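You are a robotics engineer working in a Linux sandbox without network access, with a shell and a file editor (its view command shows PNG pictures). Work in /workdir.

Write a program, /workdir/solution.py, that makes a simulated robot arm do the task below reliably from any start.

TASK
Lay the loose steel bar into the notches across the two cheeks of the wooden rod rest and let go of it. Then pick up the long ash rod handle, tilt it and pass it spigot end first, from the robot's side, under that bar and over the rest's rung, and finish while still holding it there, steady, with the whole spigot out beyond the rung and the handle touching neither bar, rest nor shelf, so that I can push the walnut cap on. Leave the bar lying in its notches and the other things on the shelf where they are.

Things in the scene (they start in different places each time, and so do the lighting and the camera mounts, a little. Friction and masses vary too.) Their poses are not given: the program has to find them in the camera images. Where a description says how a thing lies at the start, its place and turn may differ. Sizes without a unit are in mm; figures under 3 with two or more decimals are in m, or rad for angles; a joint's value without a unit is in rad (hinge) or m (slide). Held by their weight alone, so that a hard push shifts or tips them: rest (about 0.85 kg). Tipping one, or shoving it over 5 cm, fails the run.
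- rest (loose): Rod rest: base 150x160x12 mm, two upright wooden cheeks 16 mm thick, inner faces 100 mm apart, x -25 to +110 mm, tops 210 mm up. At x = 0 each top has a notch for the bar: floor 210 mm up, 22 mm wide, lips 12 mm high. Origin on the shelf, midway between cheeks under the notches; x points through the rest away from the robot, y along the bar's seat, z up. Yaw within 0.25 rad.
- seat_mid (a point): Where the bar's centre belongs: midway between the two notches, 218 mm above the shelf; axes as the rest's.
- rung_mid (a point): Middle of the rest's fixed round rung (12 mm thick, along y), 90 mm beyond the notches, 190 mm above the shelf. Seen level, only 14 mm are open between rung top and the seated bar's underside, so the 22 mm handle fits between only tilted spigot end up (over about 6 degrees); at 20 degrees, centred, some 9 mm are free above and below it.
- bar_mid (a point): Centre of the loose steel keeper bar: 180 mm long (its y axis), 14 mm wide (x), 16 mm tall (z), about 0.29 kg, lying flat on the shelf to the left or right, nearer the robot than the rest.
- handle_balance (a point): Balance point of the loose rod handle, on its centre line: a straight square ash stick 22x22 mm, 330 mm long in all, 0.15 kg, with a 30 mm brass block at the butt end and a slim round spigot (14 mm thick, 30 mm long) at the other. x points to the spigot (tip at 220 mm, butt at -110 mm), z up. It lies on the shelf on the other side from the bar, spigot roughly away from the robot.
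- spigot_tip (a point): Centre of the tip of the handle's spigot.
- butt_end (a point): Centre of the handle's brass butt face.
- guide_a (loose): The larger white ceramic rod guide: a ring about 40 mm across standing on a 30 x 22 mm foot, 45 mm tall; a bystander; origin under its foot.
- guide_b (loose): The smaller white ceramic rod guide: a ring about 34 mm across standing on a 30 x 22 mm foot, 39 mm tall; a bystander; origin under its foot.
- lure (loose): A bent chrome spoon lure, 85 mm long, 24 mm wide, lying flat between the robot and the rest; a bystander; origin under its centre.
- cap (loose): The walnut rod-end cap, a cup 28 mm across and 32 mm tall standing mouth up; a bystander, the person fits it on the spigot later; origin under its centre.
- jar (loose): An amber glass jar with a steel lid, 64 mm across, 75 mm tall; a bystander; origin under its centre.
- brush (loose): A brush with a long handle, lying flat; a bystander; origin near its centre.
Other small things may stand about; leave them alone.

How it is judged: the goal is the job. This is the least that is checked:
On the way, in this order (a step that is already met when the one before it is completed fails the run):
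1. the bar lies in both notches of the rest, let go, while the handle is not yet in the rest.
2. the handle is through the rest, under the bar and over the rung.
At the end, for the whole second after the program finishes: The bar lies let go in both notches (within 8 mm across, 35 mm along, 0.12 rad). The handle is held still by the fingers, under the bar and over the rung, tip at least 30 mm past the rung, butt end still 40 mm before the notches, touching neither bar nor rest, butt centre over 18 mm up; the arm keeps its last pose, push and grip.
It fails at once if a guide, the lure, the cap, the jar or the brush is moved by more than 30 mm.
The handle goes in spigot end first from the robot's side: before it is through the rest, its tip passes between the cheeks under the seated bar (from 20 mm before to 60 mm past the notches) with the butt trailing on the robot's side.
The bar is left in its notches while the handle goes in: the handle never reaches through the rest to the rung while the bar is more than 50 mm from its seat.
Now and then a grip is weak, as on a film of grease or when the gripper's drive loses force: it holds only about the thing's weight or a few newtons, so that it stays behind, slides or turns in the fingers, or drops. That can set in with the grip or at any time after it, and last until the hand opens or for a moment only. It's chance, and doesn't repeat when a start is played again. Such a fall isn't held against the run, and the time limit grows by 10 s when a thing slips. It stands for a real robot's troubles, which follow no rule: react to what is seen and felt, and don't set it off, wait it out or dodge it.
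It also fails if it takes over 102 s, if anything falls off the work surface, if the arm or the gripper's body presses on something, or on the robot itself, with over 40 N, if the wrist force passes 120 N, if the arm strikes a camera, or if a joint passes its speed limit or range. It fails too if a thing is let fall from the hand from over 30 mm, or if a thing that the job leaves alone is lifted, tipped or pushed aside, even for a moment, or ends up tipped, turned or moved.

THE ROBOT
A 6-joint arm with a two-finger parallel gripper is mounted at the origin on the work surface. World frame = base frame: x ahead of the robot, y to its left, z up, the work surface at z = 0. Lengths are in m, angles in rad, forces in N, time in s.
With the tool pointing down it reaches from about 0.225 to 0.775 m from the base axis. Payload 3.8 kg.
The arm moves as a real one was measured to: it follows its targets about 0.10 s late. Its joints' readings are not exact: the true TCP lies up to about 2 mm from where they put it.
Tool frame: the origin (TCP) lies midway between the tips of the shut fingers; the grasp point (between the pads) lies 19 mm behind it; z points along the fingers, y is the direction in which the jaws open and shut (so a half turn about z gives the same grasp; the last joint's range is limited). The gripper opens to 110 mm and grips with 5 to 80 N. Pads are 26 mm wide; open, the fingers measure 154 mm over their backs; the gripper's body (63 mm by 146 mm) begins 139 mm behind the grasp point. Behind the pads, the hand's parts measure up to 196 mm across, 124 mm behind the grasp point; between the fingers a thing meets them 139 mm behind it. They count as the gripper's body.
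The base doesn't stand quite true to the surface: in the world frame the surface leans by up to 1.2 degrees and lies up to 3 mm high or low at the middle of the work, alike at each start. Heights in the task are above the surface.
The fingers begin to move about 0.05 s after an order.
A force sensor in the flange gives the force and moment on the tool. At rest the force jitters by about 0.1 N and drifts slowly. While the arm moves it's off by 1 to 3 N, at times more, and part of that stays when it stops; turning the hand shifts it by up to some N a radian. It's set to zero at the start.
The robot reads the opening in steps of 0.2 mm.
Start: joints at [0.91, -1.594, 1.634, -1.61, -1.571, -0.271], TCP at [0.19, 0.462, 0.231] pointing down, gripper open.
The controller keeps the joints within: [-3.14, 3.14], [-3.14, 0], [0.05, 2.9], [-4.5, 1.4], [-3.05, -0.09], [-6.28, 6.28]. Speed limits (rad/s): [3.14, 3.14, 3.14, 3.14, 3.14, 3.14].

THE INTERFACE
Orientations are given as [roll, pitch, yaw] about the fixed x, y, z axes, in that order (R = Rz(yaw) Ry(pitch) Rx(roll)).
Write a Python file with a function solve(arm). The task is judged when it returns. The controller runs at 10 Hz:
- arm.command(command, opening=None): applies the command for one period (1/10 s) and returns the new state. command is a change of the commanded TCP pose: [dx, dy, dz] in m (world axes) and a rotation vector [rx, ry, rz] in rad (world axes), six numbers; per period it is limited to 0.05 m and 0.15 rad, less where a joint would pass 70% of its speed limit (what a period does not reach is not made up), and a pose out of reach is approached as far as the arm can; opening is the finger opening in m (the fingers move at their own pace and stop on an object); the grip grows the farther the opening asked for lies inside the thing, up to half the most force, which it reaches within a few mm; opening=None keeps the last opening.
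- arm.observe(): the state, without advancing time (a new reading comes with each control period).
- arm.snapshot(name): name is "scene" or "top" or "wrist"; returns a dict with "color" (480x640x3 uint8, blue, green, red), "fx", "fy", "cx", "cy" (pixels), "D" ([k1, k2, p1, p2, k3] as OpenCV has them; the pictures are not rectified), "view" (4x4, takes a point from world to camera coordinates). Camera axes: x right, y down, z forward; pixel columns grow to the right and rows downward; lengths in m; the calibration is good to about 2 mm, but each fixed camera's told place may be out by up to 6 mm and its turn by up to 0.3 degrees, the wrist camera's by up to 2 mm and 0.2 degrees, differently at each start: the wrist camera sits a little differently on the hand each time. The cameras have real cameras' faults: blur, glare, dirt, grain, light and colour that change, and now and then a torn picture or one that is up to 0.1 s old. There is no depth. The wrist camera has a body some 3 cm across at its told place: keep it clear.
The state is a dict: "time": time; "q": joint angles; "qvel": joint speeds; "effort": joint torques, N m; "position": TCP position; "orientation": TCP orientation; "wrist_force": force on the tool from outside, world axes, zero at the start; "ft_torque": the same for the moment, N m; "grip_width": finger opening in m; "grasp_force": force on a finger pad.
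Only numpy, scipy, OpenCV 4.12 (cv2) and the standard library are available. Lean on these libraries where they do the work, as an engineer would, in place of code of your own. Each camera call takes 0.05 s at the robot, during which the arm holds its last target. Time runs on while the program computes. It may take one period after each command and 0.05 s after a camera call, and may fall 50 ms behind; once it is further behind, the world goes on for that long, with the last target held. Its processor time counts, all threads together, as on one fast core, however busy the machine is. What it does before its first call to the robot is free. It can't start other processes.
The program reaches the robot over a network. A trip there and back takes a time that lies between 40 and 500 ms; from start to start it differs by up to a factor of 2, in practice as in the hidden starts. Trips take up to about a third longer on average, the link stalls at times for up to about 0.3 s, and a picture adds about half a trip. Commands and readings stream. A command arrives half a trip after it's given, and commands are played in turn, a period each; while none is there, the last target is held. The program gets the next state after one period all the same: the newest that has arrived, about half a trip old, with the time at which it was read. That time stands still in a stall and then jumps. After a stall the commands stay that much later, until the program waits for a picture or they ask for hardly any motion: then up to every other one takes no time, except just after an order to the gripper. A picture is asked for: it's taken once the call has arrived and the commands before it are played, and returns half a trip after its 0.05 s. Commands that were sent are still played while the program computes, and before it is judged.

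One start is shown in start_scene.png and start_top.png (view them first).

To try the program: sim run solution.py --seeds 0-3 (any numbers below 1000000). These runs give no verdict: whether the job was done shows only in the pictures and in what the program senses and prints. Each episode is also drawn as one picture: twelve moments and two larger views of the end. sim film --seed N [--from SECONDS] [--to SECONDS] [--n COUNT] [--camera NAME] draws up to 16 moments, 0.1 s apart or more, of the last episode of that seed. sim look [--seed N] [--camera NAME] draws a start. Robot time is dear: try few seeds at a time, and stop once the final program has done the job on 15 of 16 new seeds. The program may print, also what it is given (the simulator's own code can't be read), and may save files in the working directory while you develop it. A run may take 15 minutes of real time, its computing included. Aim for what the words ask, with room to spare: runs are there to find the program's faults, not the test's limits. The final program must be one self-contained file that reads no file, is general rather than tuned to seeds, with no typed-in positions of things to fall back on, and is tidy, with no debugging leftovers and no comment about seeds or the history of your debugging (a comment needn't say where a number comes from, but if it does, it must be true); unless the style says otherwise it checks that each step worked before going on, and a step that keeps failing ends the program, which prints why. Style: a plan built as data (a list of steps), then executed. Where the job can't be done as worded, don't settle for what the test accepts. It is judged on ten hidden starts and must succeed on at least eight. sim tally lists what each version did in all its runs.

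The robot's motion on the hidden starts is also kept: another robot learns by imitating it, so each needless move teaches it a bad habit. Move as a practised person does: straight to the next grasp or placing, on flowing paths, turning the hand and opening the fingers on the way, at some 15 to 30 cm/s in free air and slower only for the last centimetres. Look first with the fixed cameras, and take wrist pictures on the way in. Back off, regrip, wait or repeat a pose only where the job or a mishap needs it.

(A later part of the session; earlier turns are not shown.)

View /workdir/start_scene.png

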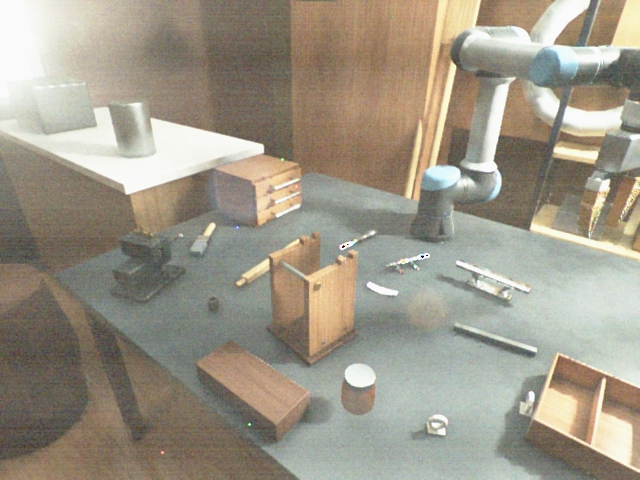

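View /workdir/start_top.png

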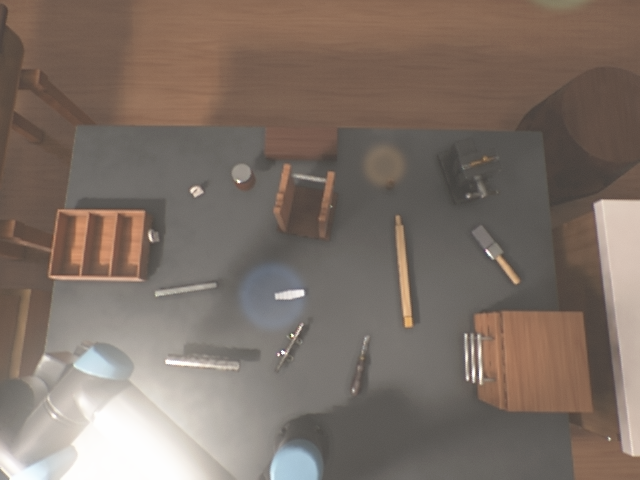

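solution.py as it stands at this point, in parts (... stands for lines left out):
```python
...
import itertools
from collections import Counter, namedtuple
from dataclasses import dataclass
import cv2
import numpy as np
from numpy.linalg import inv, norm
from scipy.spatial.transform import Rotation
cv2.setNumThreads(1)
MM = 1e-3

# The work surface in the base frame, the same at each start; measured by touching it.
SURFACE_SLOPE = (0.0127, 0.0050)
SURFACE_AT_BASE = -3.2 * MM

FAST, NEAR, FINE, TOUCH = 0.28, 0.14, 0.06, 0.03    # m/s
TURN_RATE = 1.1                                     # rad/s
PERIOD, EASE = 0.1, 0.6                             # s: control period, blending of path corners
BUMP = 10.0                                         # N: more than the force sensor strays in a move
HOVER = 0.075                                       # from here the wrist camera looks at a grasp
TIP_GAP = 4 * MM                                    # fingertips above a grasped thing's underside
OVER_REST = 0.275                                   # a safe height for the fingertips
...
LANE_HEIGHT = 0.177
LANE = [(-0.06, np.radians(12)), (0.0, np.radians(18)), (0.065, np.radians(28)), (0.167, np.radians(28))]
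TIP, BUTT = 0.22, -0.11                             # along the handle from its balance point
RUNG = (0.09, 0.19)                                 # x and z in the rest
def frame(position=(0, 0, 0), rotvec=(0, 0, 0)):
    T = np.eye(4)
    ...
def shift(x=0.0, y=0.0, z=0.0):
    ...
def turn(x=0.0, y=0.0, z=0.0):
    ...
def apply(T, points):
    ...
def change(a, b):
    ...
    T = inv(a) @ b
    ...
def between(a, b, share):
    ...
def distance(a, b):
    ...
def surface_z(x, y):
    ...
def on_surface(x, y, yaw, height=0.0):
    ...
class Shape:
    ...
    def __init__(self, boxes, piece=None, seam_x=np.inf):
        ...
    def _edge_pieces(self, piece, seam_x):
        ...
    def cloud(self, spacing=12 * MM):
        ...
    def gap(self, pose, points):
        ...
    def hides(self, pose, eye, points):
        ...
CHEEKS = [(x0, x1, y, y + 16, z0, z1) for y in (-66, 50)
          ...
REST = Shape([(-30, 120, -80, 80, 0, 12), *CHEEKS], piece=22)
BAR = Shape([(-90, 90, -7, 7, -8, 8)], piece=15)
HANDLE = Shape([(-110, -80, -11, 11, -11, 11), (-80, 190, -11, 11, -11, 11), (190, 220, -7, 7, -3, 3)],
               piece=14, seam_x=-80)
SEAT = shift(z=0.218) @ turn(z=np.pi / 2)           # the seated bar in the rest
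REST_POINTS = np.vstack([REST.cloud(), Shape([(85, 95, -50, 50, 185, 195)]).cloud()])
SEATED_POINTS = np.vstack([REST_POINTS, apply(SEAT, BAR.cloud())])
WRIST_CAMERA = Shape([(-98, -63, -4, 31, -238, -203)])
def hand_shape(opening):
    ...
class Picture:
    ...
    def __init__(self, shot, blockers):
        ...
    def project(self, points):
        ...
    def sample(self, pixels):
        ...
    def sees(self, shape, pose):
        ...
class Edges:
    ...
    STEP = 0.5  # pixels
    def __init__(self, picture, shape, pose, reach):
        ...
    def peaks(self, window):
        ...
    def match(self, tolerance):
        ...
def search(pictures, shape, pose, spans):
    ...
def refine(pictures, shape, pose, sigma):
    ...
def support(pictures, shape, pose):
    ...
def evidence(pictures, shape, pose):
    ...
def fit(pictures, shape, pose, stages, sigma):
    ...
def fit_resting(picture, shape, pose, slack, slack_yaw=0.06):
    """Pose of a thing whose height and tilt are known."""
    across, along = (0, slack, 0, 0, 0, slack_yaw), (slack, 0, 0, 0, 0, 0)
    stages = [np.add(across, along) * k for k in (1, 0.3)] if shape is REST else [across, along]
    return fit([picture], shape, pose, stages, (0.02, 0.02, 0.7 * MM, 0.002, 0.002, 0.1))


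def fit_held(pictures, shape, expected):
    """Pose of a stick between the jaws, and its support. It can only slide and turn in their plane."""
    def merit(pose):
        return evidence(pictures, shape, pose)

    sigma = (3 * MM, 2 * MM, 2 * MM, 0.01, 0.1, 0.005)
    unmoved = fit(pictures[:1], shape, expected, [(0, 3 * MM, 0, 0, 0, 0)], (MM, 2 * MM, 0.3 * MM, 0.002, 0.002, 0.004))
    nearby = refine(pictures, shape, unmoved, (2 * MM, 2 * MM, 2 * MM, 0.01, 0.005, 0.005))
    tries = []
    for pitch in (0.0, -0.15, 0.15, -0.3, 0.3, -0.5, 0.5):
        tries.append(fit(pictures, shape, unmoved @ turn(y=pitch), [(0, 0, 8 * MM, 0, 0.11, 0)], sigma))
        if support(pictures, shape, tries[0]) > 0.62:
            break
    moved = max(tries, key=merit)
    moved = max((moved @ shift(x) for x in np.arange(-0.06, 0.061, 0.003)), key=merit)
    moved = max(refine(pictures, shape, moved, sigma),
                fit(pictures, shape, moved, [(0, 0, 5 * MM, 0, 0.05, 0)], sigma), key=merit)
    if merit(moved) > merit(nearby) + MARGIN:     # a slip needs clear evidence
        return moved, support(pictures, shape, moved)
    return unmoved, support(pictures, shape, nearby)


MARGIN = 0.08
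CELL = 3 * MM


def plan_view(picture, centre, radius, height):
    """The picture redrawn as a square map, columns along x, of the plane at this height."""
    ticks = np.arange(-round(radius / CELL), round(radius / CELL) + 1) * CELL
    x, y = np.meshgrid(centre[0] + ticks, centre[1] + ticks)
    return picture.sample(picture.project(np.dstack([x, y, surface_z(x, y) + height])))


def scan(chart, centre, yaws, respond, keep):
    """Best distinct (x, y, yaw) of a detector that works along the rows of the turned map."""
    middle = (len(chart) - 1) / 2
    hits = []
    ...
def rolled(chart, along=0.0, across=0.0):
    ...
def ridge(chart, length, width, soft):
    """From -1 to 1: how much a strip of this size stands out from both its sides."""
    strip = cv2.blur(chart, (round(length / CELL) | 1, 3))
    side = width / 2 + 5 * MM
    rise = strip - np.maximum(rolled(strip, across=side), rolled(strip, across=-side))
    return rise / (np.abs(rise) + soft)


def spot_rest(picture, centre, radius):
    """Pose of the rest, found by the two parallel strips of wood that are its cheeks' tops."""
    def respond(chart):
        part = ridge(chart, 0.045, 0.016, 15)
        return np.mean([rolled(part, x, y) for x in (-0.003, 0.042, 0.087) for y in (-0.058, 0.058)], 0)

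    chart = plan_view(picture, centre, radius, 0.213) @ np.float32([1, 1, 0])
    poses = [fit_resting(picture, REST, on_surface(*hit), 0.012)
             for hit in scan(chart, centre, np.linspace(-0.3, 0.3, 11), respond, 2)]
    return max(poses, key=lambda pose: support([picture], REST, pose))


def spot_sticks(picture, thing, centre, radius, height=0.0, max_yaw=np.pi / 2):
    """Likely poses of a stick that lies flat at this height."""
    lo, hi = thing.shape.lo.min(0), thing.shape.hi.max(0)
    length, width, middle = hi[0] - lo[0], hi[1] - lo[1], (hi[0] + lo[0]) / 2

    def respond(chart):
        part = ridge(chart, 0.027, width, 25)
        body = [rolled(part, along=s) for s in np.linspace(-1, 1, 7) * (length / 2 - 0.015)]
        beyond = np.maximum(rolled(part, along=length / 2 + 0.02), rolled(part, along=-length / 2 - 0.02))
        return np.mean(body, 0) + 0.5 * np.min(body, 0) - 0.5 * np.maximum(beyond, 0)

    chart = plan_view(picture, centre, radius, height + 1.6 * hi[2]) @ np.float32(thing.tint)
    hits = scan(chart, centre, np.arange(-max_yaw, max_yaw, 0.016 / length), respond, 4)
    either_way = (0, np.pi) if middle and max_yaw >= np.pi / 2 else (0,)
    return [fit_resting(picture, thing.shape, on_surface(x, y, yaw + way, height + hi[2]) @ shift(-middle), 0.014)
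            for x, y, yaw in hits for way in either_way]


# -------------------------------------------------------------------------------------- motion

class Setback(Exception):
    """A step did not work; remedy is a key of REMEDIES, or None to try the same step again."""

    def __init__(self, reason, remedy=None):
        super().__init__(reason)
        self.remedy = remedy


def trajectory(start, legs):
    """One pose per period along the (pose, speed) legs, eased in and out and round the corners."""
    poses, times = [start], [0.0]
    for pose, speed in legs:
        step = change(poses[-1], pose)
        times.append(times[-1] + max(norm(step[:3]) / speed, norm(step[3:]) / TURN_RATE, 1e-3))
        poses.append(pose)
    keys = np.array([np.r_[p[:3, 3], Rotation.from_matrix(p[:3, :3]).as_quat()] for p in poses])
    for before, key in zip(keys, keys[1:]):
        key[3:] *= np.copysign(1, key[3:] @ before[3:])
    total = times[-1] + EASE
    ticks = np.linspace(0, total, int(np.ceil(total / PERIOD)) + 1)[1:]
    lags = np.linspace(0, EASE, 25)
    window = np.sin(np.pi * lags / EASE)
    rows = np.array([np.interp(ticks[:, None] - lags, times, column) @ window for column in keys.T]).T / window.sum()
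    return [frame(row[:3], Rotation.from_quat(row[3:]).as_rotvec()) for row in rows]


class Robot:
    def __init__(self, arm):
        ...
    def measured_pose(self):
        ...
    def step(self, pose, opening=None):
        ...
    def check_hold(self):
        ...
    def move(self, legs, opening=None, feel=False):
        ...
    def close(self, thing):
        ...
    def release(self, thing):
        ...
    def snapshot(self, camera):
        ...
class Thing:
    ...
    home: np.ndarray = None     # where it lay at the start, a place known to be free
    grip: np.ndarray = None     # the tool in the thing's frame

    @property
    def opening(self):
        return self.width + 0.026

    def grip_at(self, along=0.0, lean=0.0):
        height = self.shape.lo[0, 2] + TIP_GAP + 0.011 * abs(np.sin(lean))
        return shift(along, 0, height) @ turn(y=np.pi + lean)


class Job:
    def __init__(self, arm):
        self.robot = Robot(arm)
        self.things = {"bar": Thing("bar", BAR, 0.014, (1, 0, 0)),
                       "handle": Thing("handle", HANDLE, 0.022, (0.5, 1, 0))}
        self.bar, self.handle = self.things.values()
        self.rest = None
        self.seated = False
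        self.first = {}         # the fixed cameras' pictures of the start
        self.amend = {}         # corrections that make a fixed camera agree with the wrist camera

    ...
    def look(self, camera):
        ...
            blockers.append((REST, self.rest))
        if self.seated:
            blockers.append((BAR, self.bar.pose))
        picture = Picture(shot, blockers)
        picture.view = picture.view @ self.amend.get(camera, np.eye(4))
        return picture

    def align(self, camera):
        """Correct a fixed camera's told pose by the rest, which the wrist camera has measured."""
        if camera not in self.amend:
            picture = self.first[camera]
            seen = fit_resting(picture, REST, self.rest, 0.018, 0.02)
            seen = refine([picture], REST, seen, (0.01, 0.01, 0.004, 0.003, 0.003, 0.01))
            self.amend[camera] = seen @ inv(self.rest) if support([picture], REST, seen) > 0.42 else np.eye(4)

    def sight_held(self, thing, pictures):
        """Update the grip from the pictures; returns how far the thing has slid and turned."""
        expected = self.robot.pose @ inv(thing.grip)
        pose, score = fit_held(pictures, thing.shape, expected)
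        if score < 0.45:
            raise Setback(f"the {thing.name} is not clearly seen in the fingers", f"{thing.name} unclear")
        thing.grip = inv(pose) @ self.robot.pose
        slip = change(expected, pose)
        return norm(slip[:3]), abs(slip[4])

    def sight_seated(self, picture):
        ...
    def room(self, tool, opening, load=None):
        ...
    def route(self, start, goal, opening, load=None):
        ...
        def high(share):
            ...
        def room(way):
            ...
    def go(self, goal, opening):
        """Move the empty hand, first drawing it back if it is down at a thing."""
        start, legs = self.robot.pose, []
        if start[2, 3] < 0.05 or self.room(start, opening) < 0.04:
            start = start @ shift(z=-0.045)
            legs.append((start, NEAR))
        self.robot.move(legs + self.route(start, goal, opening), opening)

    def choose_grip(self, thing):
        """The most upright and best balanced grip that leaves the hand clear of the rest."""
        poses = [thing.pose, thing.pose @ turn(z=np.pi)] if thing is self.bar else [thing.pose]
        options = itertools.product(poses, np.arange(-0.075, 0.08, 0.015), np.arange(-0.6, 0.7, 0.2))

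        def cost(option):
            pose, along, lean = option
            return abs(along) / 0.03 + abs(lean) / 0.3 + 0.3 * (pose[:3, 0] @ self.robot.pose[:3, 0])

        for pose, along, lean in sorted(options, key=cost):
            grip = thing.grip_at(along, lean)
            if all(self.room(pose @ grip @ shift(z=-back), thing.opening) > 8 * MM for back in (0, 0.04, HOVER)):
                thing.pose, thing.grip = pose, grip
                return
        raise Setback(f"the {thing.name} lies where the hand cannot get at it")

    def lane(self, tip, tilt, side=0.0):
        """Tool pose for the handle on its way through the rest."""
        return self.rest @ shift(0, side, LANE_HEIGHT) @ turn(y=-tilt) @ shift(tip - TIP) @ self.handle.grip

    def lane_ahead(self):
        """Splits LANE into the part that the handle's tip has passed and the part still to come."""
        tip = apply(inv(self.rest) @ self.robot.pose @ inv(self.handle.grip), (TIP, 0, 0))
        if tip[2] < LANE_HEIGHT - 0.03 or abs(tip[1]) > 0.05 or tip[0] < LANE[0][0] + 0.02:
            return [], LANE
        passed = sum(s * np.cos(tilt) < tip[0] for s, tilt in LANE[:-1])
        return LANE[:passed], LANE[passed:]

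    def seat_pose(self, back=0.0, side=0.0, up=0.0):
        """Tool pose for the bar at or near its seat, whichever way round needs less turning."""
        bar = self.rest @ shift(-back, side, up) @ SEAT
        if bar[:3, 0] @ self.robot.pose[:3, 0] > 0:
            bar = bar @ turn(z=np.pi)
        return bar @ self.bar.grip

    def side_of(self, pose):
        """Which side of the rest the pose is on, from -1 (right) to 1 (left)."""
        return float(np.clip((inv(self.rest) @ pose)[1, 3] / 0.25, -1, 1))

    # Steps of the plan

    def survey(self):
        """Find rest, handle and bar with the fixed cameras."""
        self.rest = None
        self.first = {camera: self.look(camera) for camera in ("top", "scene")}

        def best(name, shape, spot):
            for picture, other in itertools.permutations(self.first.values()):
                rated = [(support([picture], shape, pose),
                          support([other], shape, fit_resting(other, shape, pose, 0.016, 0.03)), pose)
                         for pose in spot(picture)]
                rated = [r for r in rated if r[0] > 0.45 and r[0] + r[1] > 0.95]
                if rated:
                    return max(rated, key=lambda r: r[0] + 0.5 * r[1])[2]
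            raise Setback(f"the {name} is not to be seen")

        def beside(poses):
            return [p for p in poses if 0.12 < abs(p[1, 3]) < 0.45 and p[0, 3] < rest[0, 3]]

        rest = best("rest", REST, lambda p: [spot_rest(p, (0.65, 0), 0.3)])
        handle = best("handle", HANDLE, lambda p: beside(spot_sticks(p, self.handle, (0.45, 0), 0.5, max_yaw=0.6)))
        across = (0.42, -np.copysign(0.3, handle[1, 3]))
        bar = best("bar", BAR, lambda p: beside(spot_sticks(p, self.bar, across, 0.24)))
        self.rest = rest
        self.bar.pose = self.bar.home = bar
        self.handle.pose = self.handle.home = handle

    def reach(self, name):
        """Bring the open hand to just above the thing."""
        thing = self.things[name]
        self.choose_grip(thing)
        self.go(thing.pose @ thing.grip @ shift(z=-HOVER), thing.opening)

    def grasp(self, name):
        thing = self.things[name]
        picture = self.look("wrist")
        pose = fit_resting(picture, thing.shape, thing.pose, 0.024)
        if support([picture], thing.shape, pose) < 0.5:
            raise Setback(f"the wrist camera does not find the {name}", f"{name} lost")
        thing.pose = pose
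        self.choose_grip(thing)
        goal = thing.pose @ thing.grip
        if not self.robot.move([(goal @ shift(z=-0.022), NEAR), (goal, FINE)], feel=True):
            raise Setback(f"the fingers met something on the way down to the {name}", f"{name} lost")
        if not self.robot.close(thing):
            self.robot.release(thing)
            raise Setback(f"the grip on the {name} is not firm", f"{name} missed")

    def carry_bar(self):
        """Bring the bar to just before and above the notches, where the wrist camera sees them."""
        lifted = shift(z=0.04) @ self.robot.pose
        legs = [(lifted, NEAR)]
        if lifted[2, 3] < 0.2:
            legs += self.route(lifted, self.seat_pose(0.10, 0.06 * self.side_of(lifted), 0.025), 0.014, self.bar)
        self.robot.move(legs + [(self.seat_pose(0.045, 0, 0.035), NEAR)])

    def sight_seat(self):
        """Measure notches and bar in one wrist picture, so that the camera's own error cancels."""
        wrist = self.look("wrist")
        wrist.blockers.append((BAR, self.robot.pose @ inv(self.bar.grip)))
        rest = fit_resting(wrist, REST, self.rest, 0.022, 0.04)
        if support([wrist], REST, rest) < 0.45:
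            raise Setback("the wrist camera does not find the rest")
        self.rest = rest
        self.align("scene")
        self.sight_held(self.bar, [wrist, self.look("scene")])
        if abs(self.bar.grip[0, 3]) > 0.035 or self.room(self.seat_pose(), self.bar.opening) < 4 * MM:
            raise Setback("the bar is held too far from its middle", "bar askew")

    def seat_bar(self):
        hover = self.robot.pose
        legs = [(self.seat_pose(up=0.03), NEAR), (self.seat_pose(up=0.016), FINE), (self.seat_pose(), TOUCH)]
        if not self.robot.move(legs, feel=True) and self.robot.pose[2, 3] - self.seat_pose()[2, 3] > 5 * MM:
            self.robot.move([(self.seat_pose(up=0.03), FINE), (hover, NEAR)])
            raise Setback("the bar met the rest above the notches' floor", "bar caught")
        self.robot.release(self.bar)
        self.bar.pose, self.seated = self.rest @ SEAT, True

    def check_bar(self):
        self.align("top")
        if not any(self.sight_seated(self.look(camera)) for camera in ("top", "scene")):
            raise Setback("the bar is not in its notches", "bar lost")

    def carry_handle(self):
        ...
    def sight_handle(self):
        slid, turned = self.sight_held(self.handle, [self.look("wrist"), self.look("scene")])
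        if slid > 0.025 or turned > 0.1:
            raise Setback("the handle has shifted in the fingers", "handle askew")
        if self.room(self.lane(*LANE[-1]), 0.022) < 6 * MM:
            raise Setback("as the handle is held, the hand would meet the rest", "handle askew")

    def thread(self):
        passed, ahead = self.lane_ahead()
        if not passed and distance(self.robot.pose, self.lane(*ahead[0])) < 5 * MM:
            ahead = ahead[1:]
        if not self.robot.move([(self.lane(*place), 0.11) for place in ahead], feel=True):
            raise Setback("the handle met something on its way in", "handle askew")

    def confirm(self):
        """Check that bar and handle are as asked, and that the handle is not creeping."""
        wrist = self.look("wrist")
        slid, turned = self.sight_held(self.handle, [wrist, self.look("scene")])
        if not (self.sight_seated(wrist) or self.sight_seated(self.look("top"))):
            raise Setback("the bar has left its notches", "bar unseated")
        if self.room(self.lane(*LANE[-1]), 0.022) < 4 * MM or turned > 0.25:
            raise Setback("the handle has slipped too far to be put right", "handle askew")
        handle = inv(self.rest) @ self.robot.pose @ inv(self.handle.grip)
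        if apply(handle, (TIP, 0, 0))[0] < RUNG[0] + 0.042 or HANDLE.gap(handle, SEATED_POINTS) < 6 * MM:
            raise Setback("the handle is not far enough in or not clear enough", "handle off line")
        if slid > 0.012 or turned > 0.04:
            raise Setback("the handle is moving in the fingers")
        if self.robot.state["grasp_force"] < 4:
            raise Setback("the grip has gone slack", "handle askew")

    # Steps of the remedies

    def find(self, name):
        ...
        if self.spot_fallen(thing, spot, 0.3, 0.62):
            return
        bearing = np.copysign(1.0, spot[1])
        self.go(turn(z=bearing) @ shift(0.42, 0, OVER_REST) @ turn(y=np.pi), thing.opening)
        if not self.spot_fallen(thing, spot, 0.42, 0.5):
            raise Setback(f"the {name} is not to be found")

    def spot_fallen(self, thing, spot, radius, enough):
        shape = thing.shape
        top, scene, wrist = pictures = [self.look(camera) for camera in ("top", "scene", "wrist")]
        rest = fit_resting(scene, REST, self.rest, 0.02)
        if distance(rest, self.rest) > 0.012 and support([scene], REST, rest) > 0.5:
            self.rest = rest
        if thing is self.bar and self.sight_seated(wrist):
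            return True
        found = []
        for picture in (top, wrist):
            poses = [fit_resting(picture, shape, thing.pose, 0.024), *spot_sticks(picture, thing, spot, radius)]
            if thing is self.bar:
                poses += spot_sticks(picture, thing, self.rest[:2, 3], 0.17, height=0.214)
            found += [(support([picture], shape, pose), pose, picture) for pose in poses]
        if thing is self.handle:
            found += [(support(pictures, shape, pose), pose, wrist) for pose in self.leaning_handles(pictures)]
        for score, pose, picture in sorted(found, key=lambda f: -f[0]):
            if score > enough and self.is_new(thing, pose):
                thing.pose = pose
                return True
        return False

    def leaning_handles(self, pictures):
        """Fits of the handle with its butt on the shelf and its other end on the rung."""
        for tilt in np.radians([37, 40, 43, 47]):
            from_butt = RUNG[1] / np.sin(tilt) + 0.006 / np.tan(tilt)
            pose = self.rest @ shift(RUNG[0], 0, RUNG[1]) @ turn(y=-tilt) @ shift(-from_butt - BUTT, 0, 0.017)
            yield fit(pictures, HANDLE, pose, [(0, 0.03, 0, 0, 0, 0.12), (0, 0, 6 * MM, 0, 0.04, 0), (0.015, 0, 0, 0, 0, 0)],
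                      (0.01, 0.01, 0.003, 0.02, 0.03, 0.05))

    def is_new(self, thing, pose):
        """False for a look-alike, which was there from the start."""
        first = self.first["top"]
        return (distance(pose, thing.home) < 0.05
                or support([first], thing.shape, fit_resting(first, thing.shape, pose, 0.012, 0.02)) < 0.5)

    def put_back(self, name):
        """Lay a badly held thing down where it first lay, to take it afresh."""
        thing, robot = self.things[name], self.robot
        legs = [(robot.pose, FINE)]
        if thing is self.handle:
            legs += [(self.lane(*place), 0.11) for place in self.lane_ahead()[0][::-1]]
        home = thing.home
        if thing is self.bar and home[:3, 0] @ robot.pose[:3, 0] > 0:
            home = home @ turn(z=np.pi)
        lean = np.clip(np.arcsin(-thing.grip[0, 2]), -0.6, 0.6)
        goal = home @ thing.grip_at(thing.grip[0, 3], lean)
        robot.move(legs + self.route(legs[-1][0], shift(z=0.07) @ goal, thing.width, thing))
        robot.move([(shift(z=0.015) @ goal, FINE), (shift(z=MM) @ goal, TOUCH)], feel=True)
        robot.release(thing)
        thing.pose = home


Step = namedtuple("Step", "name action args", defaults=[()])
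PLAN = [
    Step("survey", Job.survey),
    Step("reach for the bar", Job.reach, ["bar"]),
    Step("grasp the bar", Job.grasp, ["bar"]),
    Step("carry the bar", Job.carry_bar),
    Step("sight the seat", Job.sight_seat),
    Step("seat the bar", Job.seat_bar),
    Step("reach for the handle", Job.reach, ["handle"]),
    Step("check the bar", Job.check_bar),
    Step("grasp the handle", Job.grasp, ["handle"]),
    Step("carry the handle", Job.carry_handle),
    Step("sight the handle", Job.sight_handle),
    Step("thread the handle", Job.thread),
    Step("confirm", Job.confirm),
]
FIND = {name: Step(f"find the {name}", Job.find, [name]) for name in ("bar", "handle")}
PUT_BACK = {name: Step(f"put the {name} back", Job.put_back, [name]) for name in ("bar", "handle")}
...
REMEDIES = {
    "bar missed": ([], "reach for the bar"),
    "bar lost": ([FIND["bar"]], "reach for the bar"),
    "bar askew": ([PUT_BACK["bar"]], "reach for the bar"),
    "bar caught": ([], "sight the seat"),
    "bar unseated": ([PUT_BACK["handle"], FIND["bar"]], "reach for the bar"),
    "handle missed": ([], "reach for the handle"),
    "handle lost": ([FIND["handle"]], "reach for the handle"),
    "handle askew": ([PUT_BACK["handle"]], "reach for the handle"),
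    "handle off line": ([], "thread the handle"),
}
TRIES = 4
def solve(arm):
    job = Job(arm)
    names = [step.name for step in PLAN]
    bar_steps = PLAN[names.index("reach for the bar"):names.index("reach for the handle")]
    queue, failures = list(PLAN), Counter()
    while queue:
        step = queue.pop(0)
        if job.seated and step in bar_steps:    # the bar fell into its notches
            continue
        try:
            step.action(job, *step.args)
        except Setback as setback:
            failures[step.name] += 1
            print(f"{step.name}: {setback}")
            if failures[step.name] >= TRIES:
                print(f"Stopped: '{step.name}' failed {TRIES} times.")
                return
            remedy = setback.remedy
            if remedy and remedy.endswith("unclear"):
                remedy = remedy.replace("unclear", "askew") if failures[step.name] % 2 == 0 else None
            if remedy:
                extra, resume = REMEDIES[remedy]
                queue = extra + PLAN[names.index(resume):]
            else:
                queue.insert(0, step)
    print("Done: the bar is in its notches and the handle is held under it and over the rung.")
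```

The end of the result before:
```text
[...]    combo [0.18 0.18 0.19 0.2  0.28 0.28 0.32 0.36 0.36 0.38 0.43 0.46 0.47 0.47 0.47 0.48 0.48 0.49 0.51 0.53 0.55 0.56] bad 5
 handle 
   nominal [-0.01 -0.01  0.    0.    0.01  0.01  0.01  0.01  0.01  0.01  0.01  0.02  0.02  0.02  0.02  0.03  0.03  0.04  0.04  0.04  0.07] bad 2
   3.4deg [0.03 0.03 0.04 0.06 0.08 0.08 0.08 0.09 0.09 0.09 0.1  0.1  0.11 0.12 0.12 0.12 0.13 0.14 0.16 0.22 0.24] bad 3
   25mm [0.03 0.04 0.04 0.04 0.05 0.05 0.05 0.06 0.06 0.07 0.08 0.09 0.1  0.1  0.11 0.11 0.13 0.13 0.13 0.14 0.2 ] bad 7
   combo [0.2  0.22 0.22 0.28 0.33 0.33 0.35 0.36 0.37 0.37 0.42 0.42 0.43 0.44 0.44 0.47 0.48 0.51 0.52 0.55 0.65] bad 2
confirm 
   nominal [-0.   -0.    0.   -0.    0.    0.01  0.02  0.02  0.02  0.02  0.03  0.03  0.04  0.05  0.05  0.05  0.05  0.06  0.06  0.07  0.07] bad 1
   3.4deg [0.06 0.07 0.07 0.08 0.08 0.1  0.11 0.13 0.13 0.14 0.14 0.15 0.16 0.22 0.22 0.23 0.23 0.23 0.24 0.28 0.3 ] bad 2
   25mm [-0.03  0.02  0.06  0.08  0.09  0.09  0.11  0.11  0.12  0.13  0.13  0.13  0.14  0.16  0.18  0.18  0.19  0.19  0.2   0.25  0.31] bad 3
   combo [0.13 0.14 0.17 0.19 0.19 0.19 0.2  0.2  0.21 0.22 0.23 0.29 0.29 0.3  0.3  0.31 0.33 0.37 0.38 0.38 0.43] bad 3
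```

```bash
cd /workdir; cat > dev/t8.py <<'E'
import sys,pickle,glob,time; sys.path.insert(0,'.')
from solution import *
np.set_printoptions(precision=3,suppress=True,linewidth=200)
def xyy(T): return np.array([T[0,3],T[1,3],np.arctan2(T[1,0],T[0,0])])
def sets():
    for f in sorted(glob.glob('data/g_*')):
        D=pickle.load(open(f,'rb')); yield f,D['top'],D['scene']
    for f in sorted(glob.glob('data/r_*')):
        p=pickle.load(open(f,'rb'))[1]; yield f,p[0][2],p[1][2]
bar=Thing("bar", BAR, 0.014, (1, 0, 0)); h=Thing("handle", HANDLE, 0.022, (0.5, 1, 0))
def one(a):
    f,t,s=a; t,s=Picture(t,[]),Picture(s,[])
    H=max(spot_sticks(t,h,(0.45,0),.5,max_yaw=.6),key=lambda P:support([t],HANDLE,P)); c=(.42,-np.copysign(.3,H[1,3])); o=[]
    for n,(p,q) in zip('TS',((t,s),(s,t))):
        for P in spot_sticks(p,bar,c,.24):
            if not .12<abs(P[1,3])<.45: continue
            Q=fit_resting(q,BAR,P,.018,.03); a,b=support([p],BAR,P),support([q],BAR,Q)
            if a+b>.9: o.append('%s(%.2f %.2f) %.2f %.2f'%(n,P[0,3],P[1,3],a,b))
    return f[-10:-4]+' '+' | '.join(o)
from multiprocessing import Pool
print('\n'.join(Pool(4).map(one,list(sets()))))
E
python3 dev/t8.py
```

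```text
5_1659 T(0.38 0.33) 0.86 0.65 | T(0.23 0.31) 0.59 0.36 | T(0.38 0.27) 0.57 0.54 | T(0.38 0.39) 0.61 0.53 | S(0.16 0.28) 0.66 0.31 | S(0.40 0.32) 0.65 0.86
6_1660 T(0.47 -0.31) 0.81 0.72 | S(0.47 -0.31) 0.73 0.81 | S(0.44 -0.25) 0.56 0.44
5_2106 T(0.43 -0.25) 0.82 0.62 | S(0.42 -0.24) 0.58 0.82
2_2103 T(0.42 0.33) 0.81 0.65 | T(0.22 0.27) 0.71 0.38 | S(0.43 0.33) 0.66 0.81 | S(0.45 0.28) 0.53 0.61
3_2101 T(0.42 0.29) 0.90 0.74 | T(0.23 0.30) 0.64 0.41 | T(0.23 0.24) 0.58 0.45 | S(0.41 0.29) 0.74 0.90 | S(0.38 0.24) 0.47 0.55
2_2102 T(0.35 -0.30) 0.89 0.54 | T(0.33 -0.23) 0.49 0.44
2_2988 T(0.46 -0.28) 0.89 0.49 | T(0.45 -0.24) 0.61 0.49
5_2997 T(0.36 0.33) 0.80 0.68 | T(0.34 0.36) 0.58 0.46 | T(0.38 0.28) 0.52 0.54 | S(0.37 0.33) 0.68 0.81 | S(0.34 0.40) 0.40 0.52
1_2991 T(0.36 0.23) 0.90 0.77 | T(0.37 0.27) 0.64 0.49 | T(0.36 0.20) 0.67 0.53 | S(0.37 0.24) 0.77 0.90 | S(0.38 0.28) 0.52 0.69 | S(0.37 0.19) 0.54 0.60
5_2994 T(0.46 -0.33) 0.75 0.58 | T(0.48 -0.37) 0.57 0.55 | S(0.47 -0.35) 0.55 0.63 | S(0.49 -0.39) 0.45 0.48
7_3775 T(0.43 0.34) 0.66 0.70 | T(0.22 0.30) 0.59 0.40 | T(0.23 0.27) 0.62 0.44 | T(0.42 0.39) 0.45 0.59 | S(0.44 0.34) 0.71 0.66 | S(0.43 0.38) 0.57 0.44 | S(0.45 0.29) 0.55 0.49
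8_3827 T(0.44 0.35) 0.84 0.73 | T(0.24 0.31) 0.63 0.41 | T(0.46 0.41) 0.63 0.55 | T(0.23 0.24) 0.50 0.48 | S(0.20 0.27) 0.55 0.73 | S(0.45 0.35) 0.73 0.84 | S(0.43 0.32) 0.49 0.59
5_3830 T(0.43 -0.29) 0.81 0.42
3_3833 T(0.39 0.35) 0.83 0.52 | T(0.36 0.39) 0.57 0.40 | S(0.39 0.35) 0.52 0.83 | S(0.35 0.40) 0.40 0.57
5_4325 T(0.46 -0.29) 0.89 0.55 | T(0.45 -0.36) 0.53 0.47 | S(0.46 -0.30) 0.46 0.89
0_4650 T(0.42 -0.35) 0.77 0.47
7_4666 T(0.33 -0.33) 0.85 0.53
3_4670 T(0.40 -0.33) 0.85 0.31 | T(0.39 -0.28) 0.55 0.37
1_5035 T(0.42 0.29) 0.87 0.73 | T(0.24 0.31) 0.66 0.37 | T(0.22 0.27) 0.69 0.51 | S(0.41 0.28) 0.73 0.87 | S(0.39 0.25) 0.46 0.55 | S(0.44 0.32) 0.44 0.60
3_5422 T(0.36 -0.34) 0.90 0.57
9_5528 T(0.40 -0.28) 0.91 0.35
5_5609 T(0.46 -0.27) 0.92 0.40 | S(0.23 -0.16) 0.60 0.56
5_5816 T(0.45 -0.25) 0.91 0.37
6_6207 T(0.41 -0.26) 0.89 0.26
684494 T(0.33 0.32) 0.81 0.76 | T(0.34 0.35) 0.63 0.45 | S(0.33 0.31) 0.76 0.81 | S(0.34 0.37) 0.43 0.50
687644 T(0.45 -0.31) 0.89 0.38 | T(0.42 -0.27) 0.59 0.34
687771 T(0.46 -0.32) 0.86 0.50 | T(0.48 -0.37) 0.55 0.50 | S(0.46 -0.37) 0.51 0.55
689097 T(0.43 0.24) 0.80 0.49 | T(0.23 0.30) 0.63 0.39 | T(0.23 0.27) 0.63 0.39 | S(0.42 0.23) 0.76 0.81 | S(0.43 0.28) 0.51 0.64 | S(0.40 0.18) 0.43 0.54 | S(0.45 0.31) 0.42 0.55
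721414 T(0.41 -0.32) 0.91 0.50 | T(0.41 -0.28) 0.61 0.45 | S(0.28 -0.17) 0.54 0.41
723974 T(0.42 -0.26) 0.86 0.45 | T(0.40 -0.32) 0.57 0.41
821188 T(0.40 0.32) 0.83 0.74 | T(0.21 0.26) 0.65 0.52 | T(0.21 0.31) 0.61 0.41 | S(0.41 0.33) 0.74 0.83 | S(0.44 0.29) 0.49 0.54 | S(0.38 0.38) 0.44 0.53
875983 T(0.22 0.27) 0.68 0.49 | T(0.23 0.30) 0.65 0.42 | T(0.38 0.37) 0.49 0.74 | S(0.38 0.37) 0.74 0.50
899105 T(0.44 0.31) 0.86 0.70 | T(0.24 0.30) 0.57 0.43 | T(0.44 0.27) 0.63 0.51 | S(0.44 0.31) 0.70 0.86 | S(0.44 0.27) 0.55 0.63
944452 T(0.37 0.26) 0.89 0.71 | T(0.36 0.30) 0.68 0.45 | T(0.39 0.21) 0.67 0.56 | S(0.37 0.26) 0.71 0.89
000589 T(0.43 0.24) 0.86 0.71 | T(0.24 0.31) 0.63 0.40 | T(0.22 0.27) 0.67 0.37 | S(0.43 0.23) 0.71 0.86 | S(0.43 0.17) 0.45 0.59
079769 T(0.46 0.35) 0.76 0.52 | T(0.23 0.30) 0.61 0.39 | T(0.43 0.31) 0.57 0.44 | S(0.43 0.35) 0.48 0.53 | S(0.46 0.40) 0.46 0.52
```

```bash
cd /workdir; python3 - <<'E'
s=open('solution.py').read()
def rep(a,b,new):
    global s
    i=s.index(a); j=s.index(b,i); s=s[:i]+new+s[j:]
def sub(a,b):
    global s
    assert s.count(a)==1,a
    s=s.replace(a,b)
rep('def fit_held(','CELL = ','''def fit_held(pictures, shape, expected):
    """Pose of a stick between the jaws, and its support. It can only slide and turn in their plane."""
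    def merit(pose):
        return evidence(pictures, shape, pose)

    def turned(pose, pitches):
        return max((fit(pictures, shape, pose @ turn(y=pitch), [(0, 0, 8 * MM, 0, 0.11, 0)], free)
                    for pitch in pitches), key=merit)

    def slid(pose):
        return max((pose @ shift(x) for x in np.linspace(-0.056, 0.056, 29)), key=merit)

    free = (3 * MM, 2 * MM, 2 * MM, 0.01, 0.1, 0.005)
    unmoved = fit(pictures[:1], shape, expected, [(0, 3 * MM, 0, 0, 0, 0)],
                  (MM, 2 * MM, 0.3 * MM, 0.002, 0.002, 0.004))
    nearby = refine(pictures, shape, unmoved, (2 * MM, 2 * MM, 2 * MM, 0.01, 0.005, 0.005))
    moved = turned(slid(turned(unmoved, [0])), [0])
    if support(pictures, shape, moved) < 0.6:
        widely = [slid(turned(unmoved, pitches)) for pitches in ([-0.15, -0.3, -0.5], [0.15, 0.3, 0.5])]
        moved = max(moved, turned(slid(unmoved), [0]), *(turned(p, [0, -0.12, 0.12]) for p in widely), key=merit)
    slipped = merit(moved) > merit(nearby) + 0.075      # a slip needs clear evidence
    scores = [support([p], shape, moved if slipped else nearby) for p in pictures]
    return moved if slipped else unmoved, max(np.mean(scores), 0.75 * max(scores))


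def agreement(source, pictures, shape, pose):
    """Summed support for a resting thing seen in one picture, allowing for the other cameras' errors."""
    return sum(support([p], shape, pose if p is source else fit_resting(p, shape, pose, 0.016, 0.03))
               for p in pictures)


''')
rep('def spot_rest(','def spot_sticks','''def spot_rests(picture, centre, radius):
    """Likely poses of the rest, found by the two parallel strips of wood that are its cheeks' tops."""
    def respond(chart):
        part = ridge(chart, 0.045, 0.016, 15)
        return np.mean([rolled(part, x, y) for x in (-0.003, 0.042, 0.087) for y in (-0.058, 0.058)], 0)

    chart = plan_view(picture, centre, radius, 0.213) @ np.float32([1, 1, 0])
    return [fit_resting(picture, REST, on_surface(*hit), 0.012)
            for hit in scan(chart, centre, np.linspace(-0.3, 0.3, 11), respond, 2)]


''')
sub('''# -------------------------------------------------------------------------------------- motion
''','''def cluttered(picture, pose, thing):
    """Whether something on the shelf stands where the fingers come down either side of this pose."""
    chart = plan_view(picture, pose[:2, 3], 0.06, 0.005)[..., 0]
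    spots = [(x, side * y, 0) for x in (-0.016, -0.008, 0, 0.008, 0.016) for side in (-1, 1)
             for y in np.linspace(thing.width / 2, thing.opening / 2 + 0.006, 4)]
    return np.abs(picture.sample(picture.project(apply(pose, spots))[None])[..., 0] - np.median(chart)).max() > 35


# -------------------------------------------------------------------------------------- motion
''')
rep('class Setback','def trajectory','''class Setback(Exception):
    """A step did not work. The remedy is a key of REMEDIES; without one the step is tried again,
    and so it is the first time if there is doubt about the pictures."""

    def __init__(self, reason, remedy=None, doubt=False):
        super().__init__(reason)
        self.remedy, self.doubt = remedy, doubt


''')
rep('    def grip_at(','class Job','''    def grip_at(self, along=0.0, lean=0.0, roll=0.0):
        """The tool in the thing's frame once the jaws have shut. A slanted hand stays a little higher."""
        height = self.shape.lo[0, 2] + TIP_GAP + 0.011 * abs(np.sin(lean)) + self.width * abs(np.sin(roll))
        return shift(along, 0, height) @ turn(y=np.pi + lean)


''')
rep('    def align(','    def sight_held','''    def register(self, picture, slack):
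        """The rest's pose as this picture has it, in all six freedoms."""
        seen = fit_resting(picture, REST, self.rest, slack, 0.02)
        seen = refine([picture], REST, seen, (0.01, 0.01, 0.004, 0.003, 0.003, 0.01))
        return seen if support([picture], REST, seen) > 0.42 else self.rest

    def align_cameras(self):
        """Correct the fixed cameras' told poses by the rest, which the wrist camera has measured."""
        if not self.amend:
            self.amend = {camera: seen @ inv(self.rest) for camera, seen in self.rest_as_seen.items()}

''')
sub('''f"{thing.name} unclear")''','''f"{thing.name} askew", doubt=True)''')
rep('    def choose_grip(','    def lane(','''    def choose_grip(self, thing):
        """Tool pose of the most upright and best balanced grasp that keeps clear of other things."""
        alongs = np.arange(-5, 6) * 0.015
        strayed = thing.home is not None and distance(thing.pose, thing.home) > 0.03 and thing.pose[2, 3] < 0.05
        crowded = {a for a in alongs if strayed and cluttered(self.first["top"], thing.pose @ shift(a), thing)}

        def cost(option):
            way, along, lean, roll = option
            turning = way * thing.pose[:3, 0] @ self.robot.pose[:3, 0]
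            towards_tip = thing is self.handle and (along > 0 or lean > 0)
            return (abs(along) / 0.03 + abs(lean) / 0.3 + abs(roll) / 0.15 + 0.3 * turning
                    + 2 * towards_tip + 4 * (way * along in crowded))

        options = itertools.product((1, -1) if thing is self.bar else (1,), alongs,
                                    np.arange(-3, 4) * 0.2, np.arange(-3, 4) * 0.14)
        for way, along, lean, roll in sorted(options, key=cost):
            pose, grip = thing.pose @ turn(z=np.arccos(way)), thing.grip_at(along, lean, roll)
            tool = pose @ turn(x=roll) @ grip
            if all(self.room(tool @ shift(z=-back), thing.opening) > 7 * MM for back in (0, 0.04, HOVER)):
                thing.grip = grip
                return tool
        raise Setback(f"the {thing.name} lies where the hand cannot get at it")

    def check_grip(self, thing):
        """Make sure that, as the thing is held, the hand will be clear of the rest at the goal."""
        if thing is self.bar:
            workable = abs(thing.grip[0, 3]) < 0.035 and self.room(self.seat_pose(), thing.opening) > 4 * MM
        else:
            workable = self.room(self.lane(*LANE[-1]), thing.width) > 5 * MM
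        if not workable:
            raise Setback(f"as the {thing.name} is held, the hand would meet the rest", f"{thing.name} askew")

''')
rep('    def survey(','    def carry_bar','''    def survey(self):
        """Find rest, handle and bar with the fixed cameras."""
        self.rest = None
        self.first = {camera: self.look(camera) for camera in ("top", "scene")}
        pictures = list(self.first.values())

        def best(name, shape, centre, spot, sure):
            rated = []
            for picture in pictures:
                rated += [(agreement(picture, pictures, shape, pose), picture, pose)
                          for pose in spot(picture) if support([picture], shape, pose) > 0.45]
                if rated and max(r[0] for r in rated) > sure:
                    break
            rated = [r for r in rated if r[0] > 0.9]
            if not rated:
                raise Setback(f"the {name} is not to be seen")
            return max(rated, key=lambda r: r[0] - norm(r[2][:2, 3] - centre))[2]

        def beside(poses):
            return [p for p in poses if 0.12 < abs(p[1, 3]) < 0.48 and p[0, 3] < rest[0, 3]]

        far, near = (0.65, 0), (0.42, 0)
        rest = best("rest", REST, far, lambda p: spot_rests(p, far, 0.3), 1.05)
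        handle = best("handle", HANDLE, near, lambda p: beside(spot_sticks(p, self.handle, near, 0.5, 0, 0.6)), 1.15)
        across = (near[0], -np.copysign(0.3, handle[1, 3]))
        bar = best("bar", BAR, across, lambda p: beside(spot_sticks(p, self.bar, across, 0.24)), 1.35)
        self.rest, self.handle.pose, self.bar.pose = rest, handle, bar
        self.rest_as_seen = {camera: self.register(picture, 0.018) for camera, picture in self.first.items()}

    def reach(self, name):
        """Bring the open hand to just above the thing."""
        thing = self.things[name]
        self.go(self.choose_grip(thing) @ shift(z=-HOVER), thing.opening)

    def grasp(self, name):
        thing = self.things[name]
        picture = self.look("wrist")
        pose = fit_resting(picture, thing.shape, thing.pose, 0.024)
        if support([picture], thing.shape, pose) < 0.52:
            raise Setback(f"the wrist camera does not find the {name}", f"{name} lost", doubt=True)
        thing.pose = pose
        if thing.home is None:
            thing.home = pose
        goal = self.choose_grip(thing)
        if not self.robot.move([(goal @ shift(z=-0.022), NEAR), (goal, FINE)], feel=True):
            raise Setback(f"the fingers met something on the way down to the {name}", f"{name} lost")
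        if not self.robot.close(thing):
            self.robot.release(thing)
            raise Setback(f"the grip on the {name} is not firm", f"{name} missed")
        self.check_grip(thing)

''')
sub('''        self.align("scene")
''','''        self.align_cameras()
''')
sub('''        self.align("top")
''','')
sub('''        self.amend = {} ''','''        self.rest_as_seen = {}  # the rest's pose in each of those pictures
        self.amend = {} ''')
rep('''        if abs(self.bar.grip[0, 3]) > 0.035''','''    def seat_bar''','''        self.check_grip(self.bar)

''')
rep('''        if slid > 0.025 or''','''    def thread''','''        if slid > 0.035 or turned > 0.12:
            raise Setback("the handle has shifted in the fingers", "handle askew")
        self.check_grip(self.handle)

''')
rep('''    def confirm''','''        handle = inv(self.rest) @ self.robot.pose @ inv(self.handle.grip)
        if apply''','''    def confirm(self):
        """Check that bar and handle are as asked, and that the handle is not creeping."""
        top, scene, wrist = (self.look(camera) for camera in ("top", "scene", "wrist"))
        wrist.blockers.append((HANDLE, self.robot.pose @ inv(self.handle.grip)))
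        seen = self.register(wrist, 0.012)
        if distance(seen, self.rest) > 7 * MM:
            self.rest = seen
        wrist.view = wrist.view @ seen @ inv(self.rest)
        slid, turned = self.sight_held(self.handle, [wrist, scene, top])
        if not (self.sight_seated(wrist) or self.sight_seated(top)):
            self.seated = True      # until it is found, the bar is kept clear of as if it lay there
            raise Setback("the bar has left its notches", "bar unseated", doubt=True)
        self.check_grip(self.handle)
''')
rep('''    def spot_fallen''','''    def leaning_handles''','''    def spot_fallen(self, thing, spot, radius, enough):
        shape = thing.shape
        top, scene, wrist = pictures = [self.look(camera) for camera in ("top", "scene", "wrist")]
        if self.amend and distance(seen := self.register(scene, 0.025), self.rest) > 6 * MM:
            self.rest = seen
        if thing is self.bar and self.sight_seated(wrist):
            return True
        found = []
        for picture in (top, wrist):
            poses = [fit_resting(picture, shape, thing.pose, 0.024), *spot_sticks(picture, thing, spot, radius)]
            if thing is self.bar:
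                poses += spot_sticks(picture, thing, self.rest[:2, 3], 0.17, height=0.214)
            found += [(picture, pose) for pose in poses]
        if thing is self.handle:
            found += [(wrist, pose) for pose in self.leaning_handles(pictures)]
        rated = [(support([picture], shape, pose) + agreement(picture, pictures, shape, pose), pose)
                 for picture, pose in found if support([picture], shape, pose) > enough and self.is_new(thing, pose)]
        if rated:
            thing.pose = max(rated, key=lambda r: r[0])[1]
        return bool(rated)

''')
rep('''    def leaning_handles''','''    def put_back''','''    def leaning_handles(self, pictures):
        """Fits of the handle with its butt on the shelf and its other end on the rung."""
        stages = [(0, 0.03, 0, 0, 0, 0.12), (0, 0, 6 * MM, 0, 0.04, 0), (0.02, 0, 0, 0, 0, 0)]
        for tilt in np.radians([36, 39, 42, 46]):
            from_butt = RUNG[1] / np.sin(tilt) + 0.004 / np.tan(tilt)
            pose = self.rest @ shift(RUNG[0], 0, RUNG[1]) @ turn(y=-tilt) @ shift(-from_butt - BUTT, 0, 0.015)
            yield fit(pictures, HANDLE, pose, stages, (0.01, 0.01, 0.003, 0.02, 0.03, 0.05))

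    def is_new(self, thing, pose):
        """False for a look-alike, which was there from the start."""
        first = self.first["top"]
        return (thing.home is None or distance(pose, thing.home) < 0.05 or pose[2, 3] > 0.05
                or support([first], thing.shape, fit_resting(first, thing.shape, pose, 0.012, 0.02)) < 0.52)

''')
sub('''        legs = [(robot.pose, FINE)]
        if thing is self.handle:
            legs += [(self.lane(*place), 0.11) for place in self.lane_ahead()[0][::-1]]
''','''        legs = [(shift(z=0.05 if robot.pose[2, 3] < 0.05 else 0) @ robot.pose, NEAR)]
        if thing is self.handle:
            legs += [(self.lane(*place), THREADING) for place in self.lane_ahead()[0][::-1]]
''')
sub('(self.lane(*place), 0.11) for place in ahead','(self.lane(*place), THREADING) for place in ahead')
sub('FAST, NEAR, FINE, TOUCH = 0.28, 0.14, 0.06, 0.03    # m/s','FAST, NEAR, THREADING = 0.28, 0.14, 0.11            # m/s\nFINE, TOUCH = 0.06, 0.03                            # m/s')
rep('''            remedy = setback.remedy''','''            else:
                queue.insert''','''            if setback.remedy and not (setback.doubt and failures[step.name] % 2):
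                extra, resume = REMEDIES[setback.remedy]
                queue = extra + PLAN[names.index(resume):]
''')
open('solution.py','w').write(s)
E
cat > dev/t9.py <<'E'
import sys,pickle,glob,time; sys.path.insert(0,'.')
from solution import *
np.set_printoptions(precision=3,suppress=True,linewidth=200)
def xyy(T): return np.array([T[0,3],T[1,3],np.arctan2(T[1,0],T[0,0])])
class A:
    def __init__(s,D): s.D=D
    def observe(s): return s.D['state']
    def snapshot(s,n): return s.D[n]
def one(f):
    D=pickle.load(open(f,'rb')); R=None
    if 'r_' in f: R=D; D=dict(top=R[1][0][2],scene=R[1][1][2],state=R[1][0][4])
    a=A(D); j=Job(a); t=time.process_time(); j.survey(); o='%s %s %s %s %.2f'%(f[-10:-4],xyy(j.rest),xyy(j.bar.pose),xyy(j.handle.pose),time.process_time()-t)
    if R:
      j.bar.home,j.handle.home=j.bar.pose,j.handle.pose; p=R[1]
      for k in range(len(p)-2):
        if p[k][0].startswith('find') and p[k][1]=='top':
            th=j.things[p[k][0].split()[-1]]; j.rest=R[2]['rest']; j.amend=R[2]['amend']; j.seated=th is j.handle
            if j.seated: j.bar.pose=j.rest@SEAT
            a.D=dict(top=p[k][2],scene=p[k+1][2],wrist=p[k+2][2],state=p[k+2][4]); j.robot.pose=p[k][3]
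            t=time.process_time(); ok=j.spot_fallen(th,j.robot.pose[:2,3],.3,.62); o+='\n    FIND %s %s %s %s %.2f'%(th.name,ok,(inv(j.rest)@th.pose)[:3,3],(inv(j.rest)@th.pose)[:3,0],time.process_time()-t)
            try: T=j.choose_grip(th); o+=' tool in thing %s %s'%((inv(th.pose)@T)[:3,3],(inv(th.pose)@T)[:3,2])
            except Setback as e: o+=str(e)
    return o
from multiprocessing import Pool
print('\n'.join(Pool(4).map(one,sorted(glob.glob('data/g_*'))+sorted(glob.glob('data/r_*')))))
E
export OPENBLAS_NUM_THREADS=1; python3 dev/t9.py
```

```text
5_1659 [0.635 0.105 0.226] [ 0.379  0.328 -1.577] [ 0.417 -0.273  0.192] 0.82
6_1660 [0.649 0.081 0.092] [ 0.471 -0.314 -1.059] [ 0.416  0.313 -0.214] 0.65
5_2106 [ 0.69  -0.017  0.207] [ 0.426 -0.248 -0.888] [ 0.447  0.266 -0.225] 0.56
2_2103 [ 0.669 -0.032  0.075] [ 0.424  0.326 -1.105] [ 0.415 -0.292 -0.012] 0.70
3_2101 [ 0.66   0.058 -0.214] [0.418 0.292 1.089] [ 0.427 -0.302  0.034] 0.64
2_2102 [ 0.657 -0.012  0.191] [ 0.353 -0.303 -1.212] [ 0.445  0.267 -0.049] 0.49
2_2988 [ 0.674 -0.06   0.204] [ 0.461 -0.283 -1.276] [0.43  0.265 0.169] 0.55
5_2997 [ 0.672 -0.078 -0.165] [ 0.361  0.328 -1.126] [ 0.402 -0.302 -0.05 ] 0.58
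1_2991 [ 0.637 -0.081  0.093] [0.36  0.235 1.444] [ 0.45  -0.294  0.183] 0.60
5_2994 [0.658 0.005 0.152] [ 0.457 -0.331 -1.024] [ 0.435  0.276 -0.348] 0.82
7_3775 [ 0.647  0.033 -0.109] [ 0.433  0.343 -1.364] [ 0.422 -0.303  0.198] 0.66
8_3827 [ 0.629  0.121 -0.156] [0.439 0.354 1.143] [ 0.401 -0.282  0.131] 0.53
5_3830 [ 0.66  -0.007  0.107] [ 0.432 -0.291  1.251] [ 0.402  0.349 -0.087] 0.57
3_3833 [ 0.64  -0.012  0.1  ] [ 0.388  0.35  -0.962] [ 0.463 -0.278  0.039] 0.47
5_4325 [ 0.62   0.03  -0.073] [ 0.464 -0.294  1.348] [0.426 0.285 0.109] 0.46
0_4650 [ 0.693  0.013 -0.223] [ 0.421 -0.353  0.952] [0.427 0.283 0.265] 0.61
7_4666 [ 0.66  -0.061 -0.06 ] [ 0.333 -0.328  1.525] [ 0.404  0.292 -0.016] 0.48
3_4670 [ 0.63  -0.016 -0.232] [ 0.398 -0.327 -1.454] [ 0.458  0.304 -0.339] 0.52
1_5035 [ 0.694 -0.001  0.178] [0.423 0.285 0.955] [ 0.442 -0.335  0.276] 0.54
3_5422 [ 0.638 -0.014  0.023] [ 0.359 -0.34  -1.032] [ 0.439  0.251 -0.158] 0.48
9_5528 [ 0.622  0.008 -0.241] [ 0.398 -0.28  -1.161] [0.386 0.356 0.139] 0.62
5_5609 [ 0.631 -0.021  0.072] [ 0.462 -0.267 -1.084] [ 0.441  0.358 -0.292] 0.53
5_5816 [ 0.661 -0.062 -0.189] [ 0.454 -0.249 -1.187] [ 0.443  0.254 -0.215] 0.59
6_6207 [ 0.606  0.002 -0.117] [ 0.409 -0.263  1.315] [ 0.434  0.318 -0.156] 0.52
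684494 [ 0.616 -0.029  0.064] [0.333 0.316 1.324] [ 0.427 -0.288 -0.142] 0.46
687644 [ 0.636 -0.044 -0.025] [ 0.447 -0.31  -1.01 ] [0.384 0.308 0.167] 0.64
687771 [ 0.659  0.006 -0.086] [ 0.462 -0.318 -1.302] [0.394 0.328 0.03 ] 0.72
689097 [ 0.667 -0.075 -0.009] [0.427 0.245 1.186] [ 0.375 -0.273  0.436] 0.58
721414 [0.653 0.065 0.051] [ 0.41  -0.324 -1.543] [0.392 0.301 0.071] 0.45
723974 [ 0.67  -0.056 -0.186] [ 0.421 -0.262  1.289] [ 0.453  0.258 -0.038] 0.51
821188 [ 0.654  0.008 -0.114] [ 0.398  0.322 -0.993] [ 0.423 -0.32   0.218] 0.54
    FIND bar True [-0.291  0.283  0.008] [ 0.649 -0.76   0.001] 0.54 tool in thing [-0.    -0.    -0.004] [-0. -0. -1.]
875983 [ 0.629  0.032 -0.111] [0.376 0.367 1.41 ] [ 0.378 -0.307  0.199] 0.57
    FIND bar True [-0.284  0.312  0.008] [ 0.051  0.999 -0.001] 0.50 tool in thing [ 0.     0.    -0.004] [ 0. -0. -1.]
    FIND bar True [-0.192  0.187  0.008] [ 0.028  1.    -0.001] 0.48 tool in thing [ 0.    -0.    -0.004] [ 0. -0. -1.]
899105 [0.634 0.001 0.129] [ 0.437  0.308 -1.393] [ 0.389 -0.354 -0.383] 0.54
    FIND bar True [-0.071  0.009  0.008] [ 0.012 -1.     0.001] 0.51 tool in thing [-0.  0. -0.] [-0.     0.276 -0.961]
944452 [ 0.619  0.09  -0.204] [ 0.372  0.262 -1.306] [ 0.43  -0.306  0.393] 0.55
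    FIND handle True [-0.188 -0.292  0.011] [ 0.929  0.371 -0.001] 0.99 tool in thing [ 0.    -0.    -0.007] [ 0.  0. -1.]
000589 [ 0.655 -0.016  0.177] [0.426 0.237 1.489] [ 0.39  -0.341 -0.237] 0.51
    FIND handle True [-0.096 -0.006  0.011] [-0.999  0.039  0.   ] 0.95 tool in thing [ 0.    -0.    -0.007] [ 0. -0. -1.]
079769 [ 0.644 -0.031  0.248] [0.458 0.345 0.939] [ 0.4   -0.299  0.149] 0.66
    FIND handle True [-0.082  0.     0.071] [ 0.785 -0.001  0.62 ] 1.34 tool in thing [ 0.     0.    -0.007] [ 0.  0. -1.]
```

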